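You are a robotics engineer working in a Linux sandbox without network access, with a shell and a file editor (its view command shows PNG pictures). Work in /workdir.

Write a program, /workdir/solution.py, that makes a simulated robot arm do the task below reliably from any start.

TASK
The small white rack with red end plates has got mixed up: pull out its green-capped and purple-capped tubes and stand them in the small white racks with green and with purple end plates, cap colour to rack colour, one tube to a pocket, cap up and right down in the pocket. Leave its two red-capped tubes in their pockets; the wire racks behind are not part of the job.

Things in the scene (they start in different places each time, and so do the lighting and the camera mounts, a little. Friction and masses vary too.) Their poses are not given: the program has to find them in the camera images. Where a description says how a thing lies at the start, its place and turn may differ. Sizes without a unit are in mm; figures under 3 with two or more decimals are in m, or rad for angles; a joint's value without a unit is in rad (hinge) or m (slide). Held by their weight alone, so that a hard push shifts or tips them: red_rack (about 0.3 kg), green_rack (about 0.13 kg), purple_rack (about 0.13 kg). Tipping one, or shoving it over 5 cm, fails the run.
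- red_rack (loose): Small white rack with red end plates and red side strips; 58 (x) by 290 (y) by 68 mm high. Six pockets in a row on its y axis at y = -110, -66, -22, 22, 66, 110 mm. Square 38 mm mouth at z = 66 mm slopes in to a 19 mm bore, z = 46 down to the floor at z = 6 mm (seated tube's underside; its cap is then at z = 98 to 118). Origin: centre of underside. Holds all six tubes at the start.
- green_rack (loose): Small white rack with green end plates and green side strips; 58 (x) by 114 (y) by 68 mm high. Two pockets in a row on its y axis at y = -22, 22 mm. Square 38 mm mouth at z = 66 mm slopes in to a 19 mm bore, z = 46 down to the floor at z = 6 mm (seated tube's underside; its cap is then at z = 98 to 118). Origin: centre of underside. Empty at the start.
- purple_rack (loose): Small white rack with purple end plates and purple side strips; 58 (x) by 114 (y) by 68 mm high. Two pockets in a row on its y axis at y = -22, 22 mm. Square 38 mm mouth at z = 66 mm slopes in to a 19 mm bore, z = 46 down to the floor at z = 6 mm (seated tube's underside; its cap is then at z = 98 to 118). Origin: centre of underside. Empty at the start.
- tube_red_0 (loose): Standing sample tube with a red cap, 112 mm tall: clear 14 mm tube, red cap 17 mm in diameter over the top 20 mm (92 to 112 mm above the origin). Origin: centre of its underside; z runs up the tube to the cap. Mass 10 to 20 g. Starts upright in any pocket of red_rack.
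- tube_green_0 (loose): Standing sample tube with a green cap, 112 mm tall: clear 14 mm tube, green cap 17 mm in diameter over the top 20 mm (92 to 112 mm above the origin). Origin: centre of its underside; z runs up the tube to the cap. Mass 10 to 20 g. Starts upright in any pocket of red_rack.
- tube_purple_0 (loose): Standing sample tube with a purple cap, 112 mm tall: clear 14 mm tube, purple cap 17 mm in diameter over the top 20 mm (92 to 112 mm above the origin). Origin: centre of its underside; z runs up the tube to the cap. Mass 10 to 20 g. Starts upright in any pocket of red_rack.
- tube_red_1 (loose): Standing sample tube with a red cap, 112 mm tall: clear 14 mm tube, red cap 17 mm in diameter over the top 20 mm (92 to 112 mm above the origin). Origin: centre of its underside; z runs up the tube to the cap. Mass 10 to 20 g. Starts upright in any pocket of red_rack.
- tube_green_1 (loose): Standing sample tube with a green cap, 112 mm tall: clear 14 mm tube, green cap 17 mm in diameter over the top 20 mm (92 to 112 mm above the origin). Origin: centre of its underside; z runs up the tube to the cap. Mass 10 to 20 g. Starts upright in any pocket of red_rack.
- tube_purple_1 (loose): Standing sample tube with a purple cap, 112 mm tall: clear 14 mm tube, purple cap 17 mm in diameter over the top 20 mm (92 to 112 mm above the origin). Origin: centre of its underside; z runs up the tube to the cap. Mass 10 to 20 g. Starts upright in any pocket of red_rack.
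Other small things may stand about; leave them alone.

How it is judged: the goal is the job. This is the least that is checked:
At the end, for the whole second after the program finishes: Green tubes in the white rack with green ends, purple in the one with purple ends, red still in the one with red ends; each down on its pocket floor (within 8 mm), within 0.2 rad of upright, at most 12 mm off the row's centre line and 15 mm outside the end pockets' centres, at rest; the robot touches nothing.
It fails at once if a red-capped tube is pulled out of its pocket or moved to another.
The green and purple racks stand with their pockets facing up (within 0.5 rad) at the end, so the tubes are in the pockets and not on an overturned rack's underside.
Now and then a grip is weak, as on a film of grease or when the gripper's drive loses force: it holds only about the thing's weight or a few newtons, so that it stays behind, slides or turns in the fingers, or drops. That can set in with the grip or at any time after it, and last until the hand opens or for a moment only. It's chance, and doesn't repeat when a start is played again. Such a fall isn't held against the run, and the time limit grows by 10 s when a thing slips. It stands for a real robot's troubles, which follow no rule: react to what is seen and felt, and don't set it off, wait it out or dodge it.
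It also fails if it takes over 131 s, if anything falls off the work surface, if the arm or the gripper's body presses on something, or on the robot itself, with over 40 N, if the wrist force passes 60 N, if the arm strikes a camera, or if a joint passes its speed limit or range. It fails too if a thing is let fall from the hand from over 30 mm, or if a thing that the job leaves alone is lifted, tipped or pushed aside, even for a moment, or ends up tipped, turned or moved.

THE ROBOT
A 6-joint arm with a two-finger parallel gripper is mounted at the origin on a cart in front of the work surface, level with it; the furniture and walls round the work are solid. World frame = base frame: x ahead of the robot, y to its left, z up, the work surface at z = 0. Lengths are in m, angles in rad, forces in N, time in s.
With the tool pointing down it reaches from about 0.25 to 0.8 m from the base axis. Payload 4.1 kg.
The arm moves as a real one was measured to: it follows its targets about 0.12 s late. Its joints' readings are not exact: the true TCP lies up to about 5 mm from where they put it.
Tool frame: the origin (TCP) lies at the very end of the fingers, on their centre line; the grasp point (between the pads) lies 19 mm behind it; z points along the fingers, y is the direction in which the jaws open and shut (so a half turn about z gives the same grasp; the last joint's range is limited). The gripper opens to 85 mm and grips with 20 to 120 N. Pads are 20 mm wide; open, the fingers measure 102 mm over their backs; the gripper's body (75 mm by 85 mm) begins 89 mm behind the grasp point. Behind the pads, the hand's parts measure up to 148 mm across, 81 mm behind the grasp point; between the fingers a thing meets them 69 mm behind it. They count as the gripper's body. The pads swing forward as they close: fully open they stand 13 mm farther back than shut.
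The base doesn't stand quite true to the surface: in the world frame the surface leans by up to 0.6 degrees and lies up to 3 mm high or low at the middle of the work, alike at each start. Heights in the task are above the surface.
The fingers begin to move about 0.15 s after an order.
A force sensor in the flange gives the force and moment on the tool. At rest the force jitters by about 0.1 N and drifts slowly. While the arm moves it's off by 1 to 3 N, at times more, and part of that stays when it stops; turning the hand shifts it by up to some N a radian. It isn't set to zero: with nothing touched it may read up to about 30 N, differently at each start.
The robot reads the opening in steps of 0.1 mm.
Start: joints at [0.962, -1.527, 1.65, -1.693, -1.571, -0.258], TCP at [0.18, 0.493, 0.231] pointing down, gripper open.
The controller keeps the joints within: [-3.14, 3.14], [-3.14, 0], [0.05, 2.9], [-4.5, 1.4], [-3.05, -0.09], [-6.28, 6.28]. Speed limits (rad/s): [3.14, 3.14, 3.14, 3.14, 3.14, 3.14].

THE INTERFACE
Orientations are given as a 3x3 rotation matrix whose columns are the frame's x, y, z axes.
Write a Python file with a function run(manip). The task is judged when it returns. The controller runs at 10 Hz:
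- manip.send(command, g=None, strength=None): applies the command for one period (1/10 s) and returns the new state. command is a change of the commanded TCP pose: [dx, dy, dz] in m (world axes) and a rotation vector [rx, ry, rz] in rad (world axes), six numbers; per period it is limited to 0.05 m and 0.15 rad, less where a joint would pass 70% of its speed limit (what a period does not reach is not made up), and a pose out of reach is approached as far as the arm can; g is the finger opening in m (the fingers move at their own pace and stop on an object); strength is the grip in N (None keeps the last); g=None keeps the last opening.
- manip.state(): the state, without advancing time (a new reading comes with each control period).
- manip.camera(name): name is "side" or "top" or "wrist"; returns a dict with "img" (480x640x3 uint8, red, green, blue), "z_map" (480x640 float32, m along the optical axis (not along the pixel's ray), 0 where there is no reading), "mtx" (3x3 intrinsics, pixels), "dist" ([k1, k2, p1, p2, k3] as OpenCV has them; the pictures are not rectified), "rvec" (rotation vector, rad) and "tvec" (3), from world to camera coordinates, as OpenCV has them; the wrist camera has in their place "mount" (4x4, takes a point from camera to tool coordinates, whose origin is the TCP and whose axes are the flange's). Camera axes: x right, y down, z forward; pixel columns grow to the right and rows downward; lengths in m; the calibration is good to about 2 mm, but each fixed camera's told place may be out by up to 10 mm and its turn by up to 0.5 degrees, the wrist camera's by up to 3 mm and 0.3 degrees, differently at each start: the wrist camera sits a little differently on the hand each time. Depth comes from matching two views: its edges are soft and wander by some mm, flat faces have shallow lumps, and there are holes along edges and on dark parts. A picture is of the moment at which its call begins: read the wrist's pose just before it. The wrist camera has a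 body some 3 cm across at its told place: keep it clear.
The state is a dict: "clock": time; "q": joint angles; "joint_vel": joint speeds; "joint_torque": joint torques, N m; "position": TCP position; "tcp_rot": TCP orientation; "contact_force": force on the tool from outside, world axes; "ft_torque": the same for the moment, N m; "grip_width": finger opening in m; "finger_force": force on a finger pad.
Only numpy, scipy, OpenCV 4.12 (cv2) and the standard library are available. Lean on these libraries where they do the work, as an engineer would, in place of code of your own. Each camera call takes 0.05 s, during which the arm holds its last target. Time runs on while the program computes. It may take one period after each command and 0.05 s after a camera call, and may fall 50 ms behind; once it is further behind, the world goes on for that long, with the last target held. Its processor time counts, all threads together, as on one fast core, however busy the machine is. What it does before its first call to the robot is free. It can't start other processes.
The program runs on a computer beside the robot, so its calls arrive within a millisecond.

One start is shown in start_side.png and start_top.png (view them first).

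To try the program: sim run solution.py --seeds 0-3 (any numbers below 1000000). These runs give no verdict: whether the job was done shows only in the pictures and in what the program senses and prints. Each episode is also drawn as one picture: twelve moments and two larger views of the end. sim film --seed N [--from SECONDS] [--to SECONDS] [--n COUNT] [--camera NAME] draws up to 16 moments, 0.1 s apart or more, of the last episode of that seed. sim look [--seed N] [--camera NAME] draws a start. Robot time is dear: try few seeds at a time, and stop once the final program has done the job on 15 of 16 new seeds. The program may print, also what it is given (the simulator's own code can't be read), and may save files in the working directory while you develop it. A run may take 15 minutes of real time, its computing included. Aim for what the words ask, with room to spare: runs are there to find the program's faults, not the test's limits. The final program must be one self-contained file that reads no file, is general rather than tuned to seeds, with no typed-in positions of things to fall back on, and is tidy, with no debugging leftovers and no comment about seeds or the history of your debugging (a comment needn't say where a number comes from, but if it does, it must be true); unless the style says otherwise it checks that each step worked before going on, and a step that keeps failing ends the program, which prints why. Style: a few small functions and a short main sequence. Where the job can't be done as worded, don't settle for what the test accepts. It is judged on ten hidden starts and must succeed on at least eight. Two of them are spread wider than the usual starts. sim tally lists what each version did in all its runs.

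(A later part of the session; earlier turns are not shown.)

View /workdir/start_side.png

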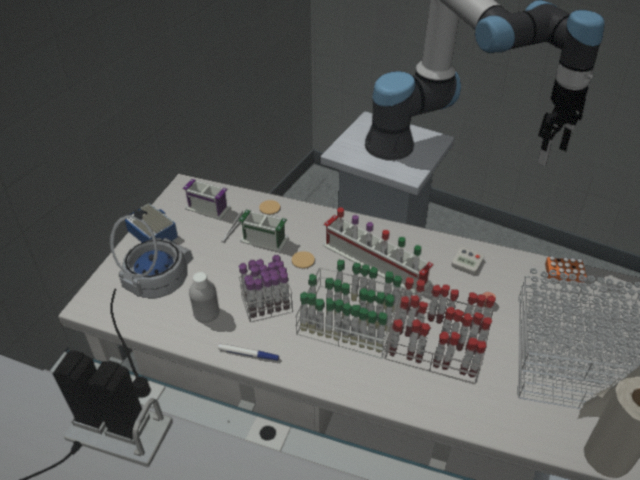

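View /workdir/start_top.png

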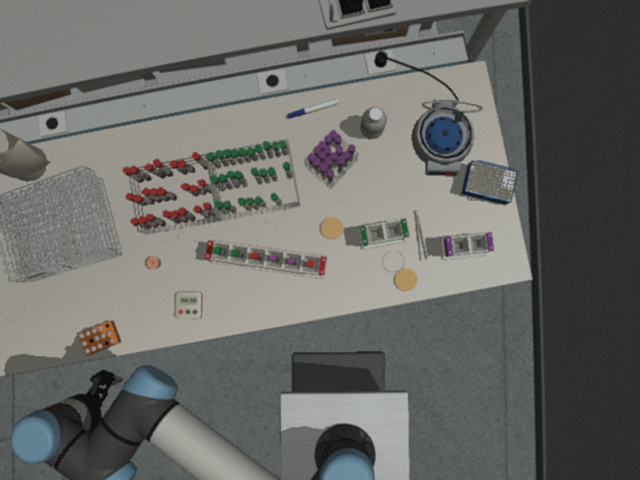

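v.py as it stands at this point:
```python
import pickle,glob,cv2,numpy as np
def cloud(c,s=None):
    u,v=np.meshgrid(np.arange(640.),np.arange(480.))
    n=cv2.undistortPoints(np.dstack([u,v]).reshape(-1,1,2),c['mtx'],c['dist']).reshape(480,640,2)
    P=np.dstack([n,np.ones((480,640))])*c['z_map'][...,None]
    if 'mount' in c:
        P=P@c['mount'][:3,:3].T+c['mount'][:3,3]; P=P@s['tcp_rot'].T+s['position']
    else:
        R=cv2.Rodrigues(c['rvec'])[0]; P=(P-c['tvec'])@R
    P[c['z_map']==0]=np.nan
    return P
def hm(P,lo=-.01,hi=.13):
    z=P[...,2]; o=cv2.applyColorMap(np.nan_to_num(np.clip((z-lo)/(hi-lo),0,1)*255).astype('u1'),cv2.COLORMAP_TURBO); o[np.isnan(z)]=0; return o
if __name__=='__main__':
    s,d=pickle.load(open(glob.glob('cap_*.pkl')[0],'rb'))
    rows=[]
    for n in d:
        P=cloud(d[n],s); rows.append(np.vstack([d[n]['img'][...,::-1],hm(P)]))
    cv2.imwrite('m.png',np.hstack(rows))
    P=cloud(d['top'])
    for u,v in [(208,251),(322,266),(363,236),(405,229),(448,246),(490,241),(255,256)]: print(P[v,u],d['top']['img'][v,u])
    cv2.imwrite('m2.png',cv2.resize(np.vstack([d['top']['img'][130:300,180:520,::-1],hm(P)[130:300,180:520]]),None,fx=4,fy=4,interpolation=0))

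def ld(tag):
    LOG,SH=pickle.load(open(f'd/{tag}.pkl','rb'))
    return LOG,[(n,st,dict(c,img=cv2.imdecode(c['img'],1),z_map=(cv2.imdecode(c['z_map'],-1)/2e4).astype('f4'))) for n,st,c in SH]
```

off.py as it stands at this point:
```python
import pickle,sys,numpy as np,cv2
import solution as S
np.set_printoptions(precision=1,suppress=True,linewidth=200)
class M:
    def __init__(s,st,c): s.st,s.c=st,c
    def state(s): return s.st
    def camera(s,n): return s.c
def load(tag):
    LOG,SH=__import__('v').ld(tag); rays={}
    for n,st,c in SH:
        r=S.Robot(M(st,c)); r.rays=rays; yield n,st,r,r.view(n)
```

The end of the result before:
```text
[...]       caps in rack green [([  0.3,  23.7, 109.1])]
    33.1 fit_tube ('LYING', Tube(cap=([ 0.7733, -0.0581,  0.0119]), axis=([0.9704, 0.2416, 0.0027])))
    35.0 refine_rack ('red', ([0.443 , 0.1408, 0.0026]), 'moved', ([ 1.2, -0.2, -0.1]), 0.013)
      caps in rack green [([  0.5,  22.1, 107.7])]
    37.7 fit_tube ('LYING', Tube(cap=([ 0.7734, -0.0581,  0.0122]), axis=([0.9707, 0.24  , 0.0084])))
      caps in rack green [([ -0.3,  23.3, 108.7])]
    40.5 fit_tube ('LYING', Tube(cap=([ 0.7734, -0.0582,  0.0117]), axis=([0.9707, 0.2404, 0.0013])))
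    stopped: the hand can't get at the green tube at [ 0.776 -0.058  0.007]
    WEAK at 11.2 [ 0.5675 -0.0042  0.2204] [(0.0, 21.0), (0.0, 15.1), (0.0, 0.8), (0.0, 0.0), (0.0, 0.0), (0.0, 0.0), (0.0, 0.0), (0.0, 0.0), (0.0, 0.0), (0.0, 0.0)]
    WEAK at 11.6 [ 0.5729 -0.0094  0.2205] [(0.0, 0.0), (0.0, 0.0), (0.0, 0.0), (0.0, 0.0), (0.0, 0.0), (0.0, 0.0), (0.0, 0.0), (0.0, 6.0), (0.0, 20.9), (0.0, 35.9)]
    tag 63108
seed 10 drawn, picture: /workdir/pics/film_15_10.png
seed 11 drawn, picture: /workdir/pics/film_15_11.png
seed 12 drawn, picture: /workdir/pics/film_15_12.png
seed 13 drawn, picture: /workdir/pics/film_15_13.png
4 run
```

```bash
cd /workdir; cat > c.py <<'E'
from v import *
import sys
ims=[]
for a in sys.argv[1:]:
    tag,t=a.split(':'); L,SH=ld(tag); n,s,c=min(SH,key=lambda x:abs(x[1]['clock']-float(t))); ims.append(np.vstack([c['img'][...,::-1],hm(cloud(c,s),hi=.15)]))
cv2.imwrite('m.png',np.hstack(ims))
E
python3 c.py 38857:16 38308:24.2 63108:15.8; sim film --seed 13 --from 10.7 --to 12.2 --n 16 --camera top
```

View /workdir/m.png

View /workdir/pics/film_15_12.png

```text
picture: /workdir/pics/part_1_13.png
```

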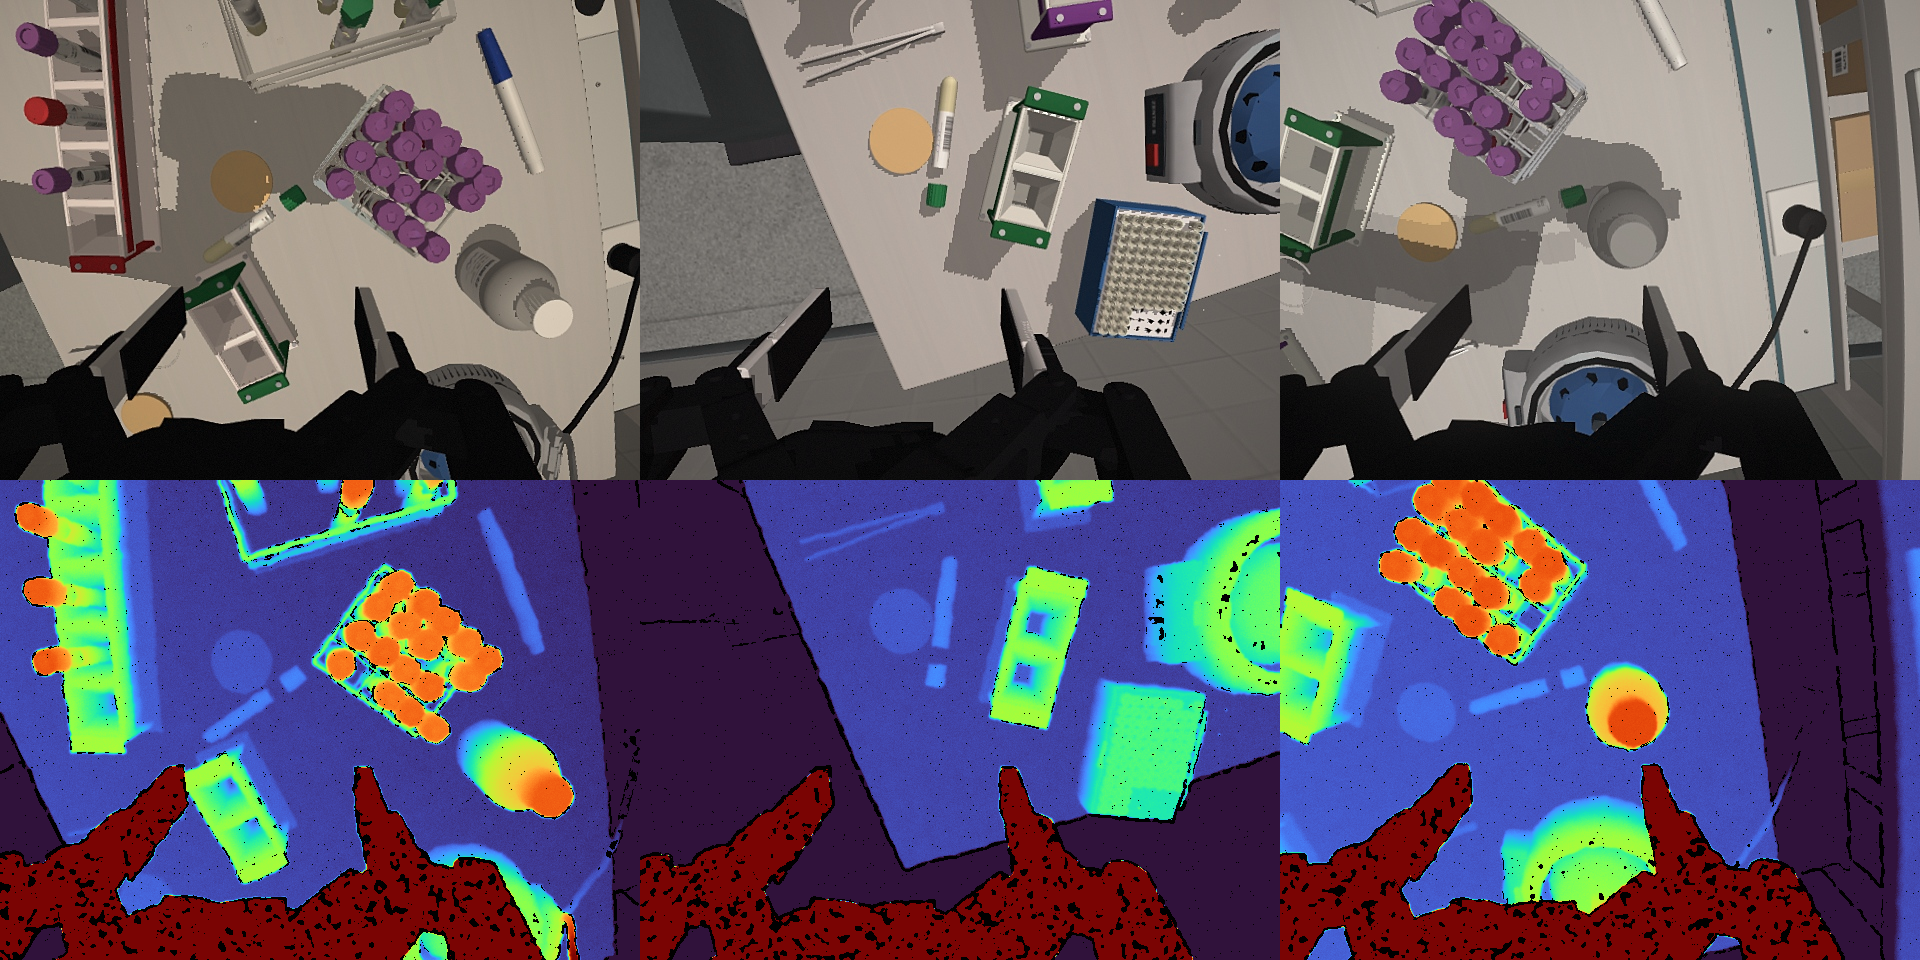

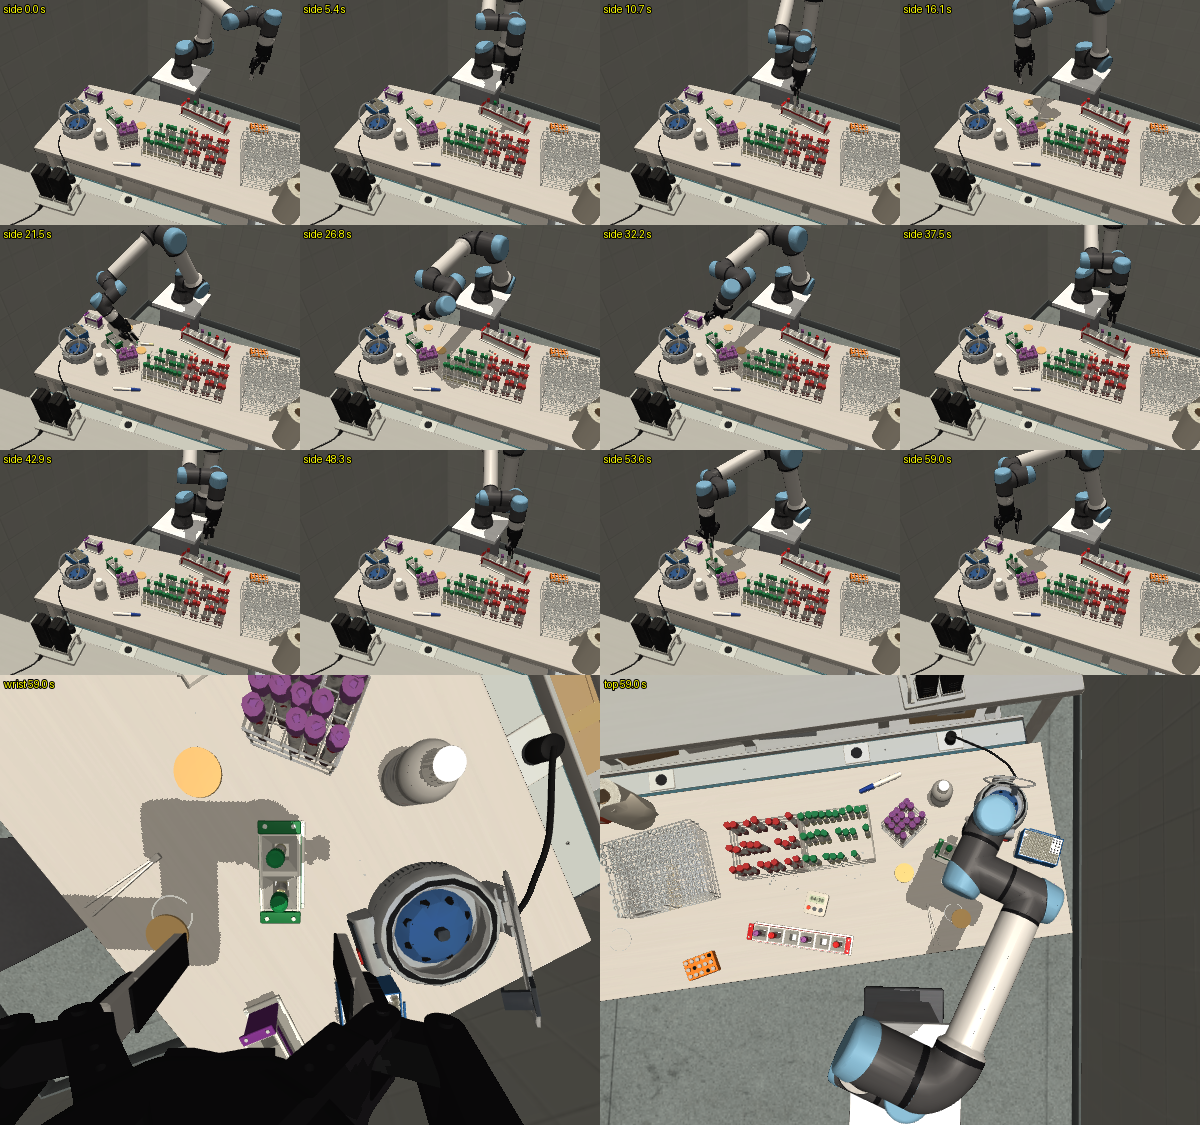

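```bash
cd /workdir; cat > e.py <<'E'
from off import *
def bench_at(tag,t):
    b=None
    for n,st,r,v in load(tag):
        if n=='top':
            b=S.Bench(r); continue
        if b is None or st['grip_width']<.08: continue
        b.map(v.points[~v.hand&np.isfinite(v.points[...,2])])
        if st['clock']>t: return b,v
if __name__=='__main__':
  for tag,t in [('38308',24),('38857',15.9),('63108',15.7)]:
    b,v=bench_at(tag,t)
    cap=[c for c in b.caps(v,'green') if c[2]<.02][0]
    def fits(p,R):
        P=p+b.hand@R.T; d=P[:,2]-b.heights[b.cells(P)]; i=d.argmin()
        print(R[:,2].round(2).tolist(),'%.1f'%(d[i]*1e3),b.hand[i]*1e3,P[i]*1e3); return False
    b.fits=fits; print(tag,cap*1e3); S.grasps(b,v,cap)
    if tag=='38308': cv2.imwrite('m.png',cv2.resize(cv2.applyColorMap((np.clip(b.heights[250:390,80:320]/.15,0,1)*255).astype('u1'),cv2.COLORMAP_TURBO)[::-1,::-1],None,fx=5,fy=5,interpolation=0))
E
python3 e.py
```

View /workdir/m.png

```text
38308 [ 495.  -276.8    6.4]
[0.2, 0.67, -0.72] -22.1 [  7.3  50.  -45. ] [ 537.4 -309.2   48.9]
[0.2, 0.67, -0.72] -22.1 [ -7.3 -50.  -45. ] [ 537.4 -309.2   48.9]
[0.16, 0.56, -0.81] -22.8 [  0.  50. -45.] [ 537.5 -309.1   48.2]
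[0.16, 0.56, -0.81] -22.8 [  0. -50. -45.] [ 537.5 -309.1   48.2]
[0.23, 0.77, -0.6] -16.9 [  7.3  50.  -45. ] [ 535.9 -314.4   44.4]
[0.23, 0.77, -0.6] -16.9 [ -7.3 -50.  -45. ] [ 535.9 -314.4   44.4]
[0.13, 0.43, -0.89] -22.5 [ -7.3  50.  -45. ] [ 537.3 -309.7   48.5]
[0.13, 0.43, -0.89] -22.5 [  7.3 -50.  -45. ] [ 537.3 -309.7   48.5]
[0.09, 0.29, -0.95] -18.9 [ -7.3  50.  -45. ] [ 539.  -304.    52.2]
[0.09, 0.29, -0.95] -18.9 [  7.3 -50.  -45. ] [ 539.  -304.    52.2]
38857 [632.1   9.7   4.7]
[-0.62, -0.35, -0.71] -88.9 [-22.   -3.8 -45. ] [669.   26.7  26. ]
[-0.62, -0.35, -0.71] -88.9 [ 22.    3.8 -45. ] [669.   26.7  26. ]
[-0.51, -0.29, -0.81] -81.6 [-22.   -3.8 -45. ] [666.3  25.2  33.2]
[-0.51, -0.29, -0.81] -81.6 [ 22.    3.8 -45. ] [666.3  25.2  33.2]
[-0.71, -0.4, -0.59] -96.6 [-22.   -3.8 -45. ] [670.7  27.7  18.4]
[-0.71, -0.4, -0.59] -96.6 [ 22.    3.8 -45. ] [670.7  27.7  18.4]
[-0.4, -0.22, -0.89] -67.9 [-22.   -3.8 -52.5] [665.6  24.8  46.6]
[-0.4, -0.22, -0.89] -67.9 [ 22.    3.8 -52.5] [665.6  24.8  46.6]
[-0.27, -0.15, -0.95] -47.1 [-22.  -11.5 -60. ] [665.9  16.1  60. ]
[-0.27, -0.15, -0.95] -47.1 [ 22.   11.5 -60. ] [665.9  16.1  60. ]
63108 [773.7 -58.9   9.3]
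[-0.69, -0.16, -0.71] -96.6 [-10.  -29.  -28.6] [800.1 -81.9  27.2]
[-0.69, -0.16, -0.71] -96.6 [ 10.   29.  -28.6] [800.1 -81.9  27.2]
[-0.57, -0.14, -0.81] -88.2 [-10.  -24.  -35.7] [800.7 -76.6  37.1]
[-0.57, -0.14, -0.81] -88.2 [ 10.   24.  -35.7] [800.7 -76.6  37.1]
[-0.78, -0.19, -0.59] -102.4 [-10.  -24.  -28.6] [800.6 -76.6  22.8]
[-0.78, -0.19, -0.59] -102.4 [ 10.   24.  -28.6] [800.6 -76.6  22.8]
[-0.44, -0.11, -0.89] -80.5 [-22.  -19.2 -45. ] [810.2 -69.4  44.2]
[-0.44, -0.11, -0.89] -80.5 [ 22.   19.2 -45. ] [810.2 -69.4  44.2]
[-0.3, -0.07, -0.95] -74.5 [-22.  -26.9 -45. ] [807.  -78.1  50.1]
[-0.3, -0.07, -0.95] -74.5 [ 22.   26.9 -45. ] [807.  -78.1  50.1]
```

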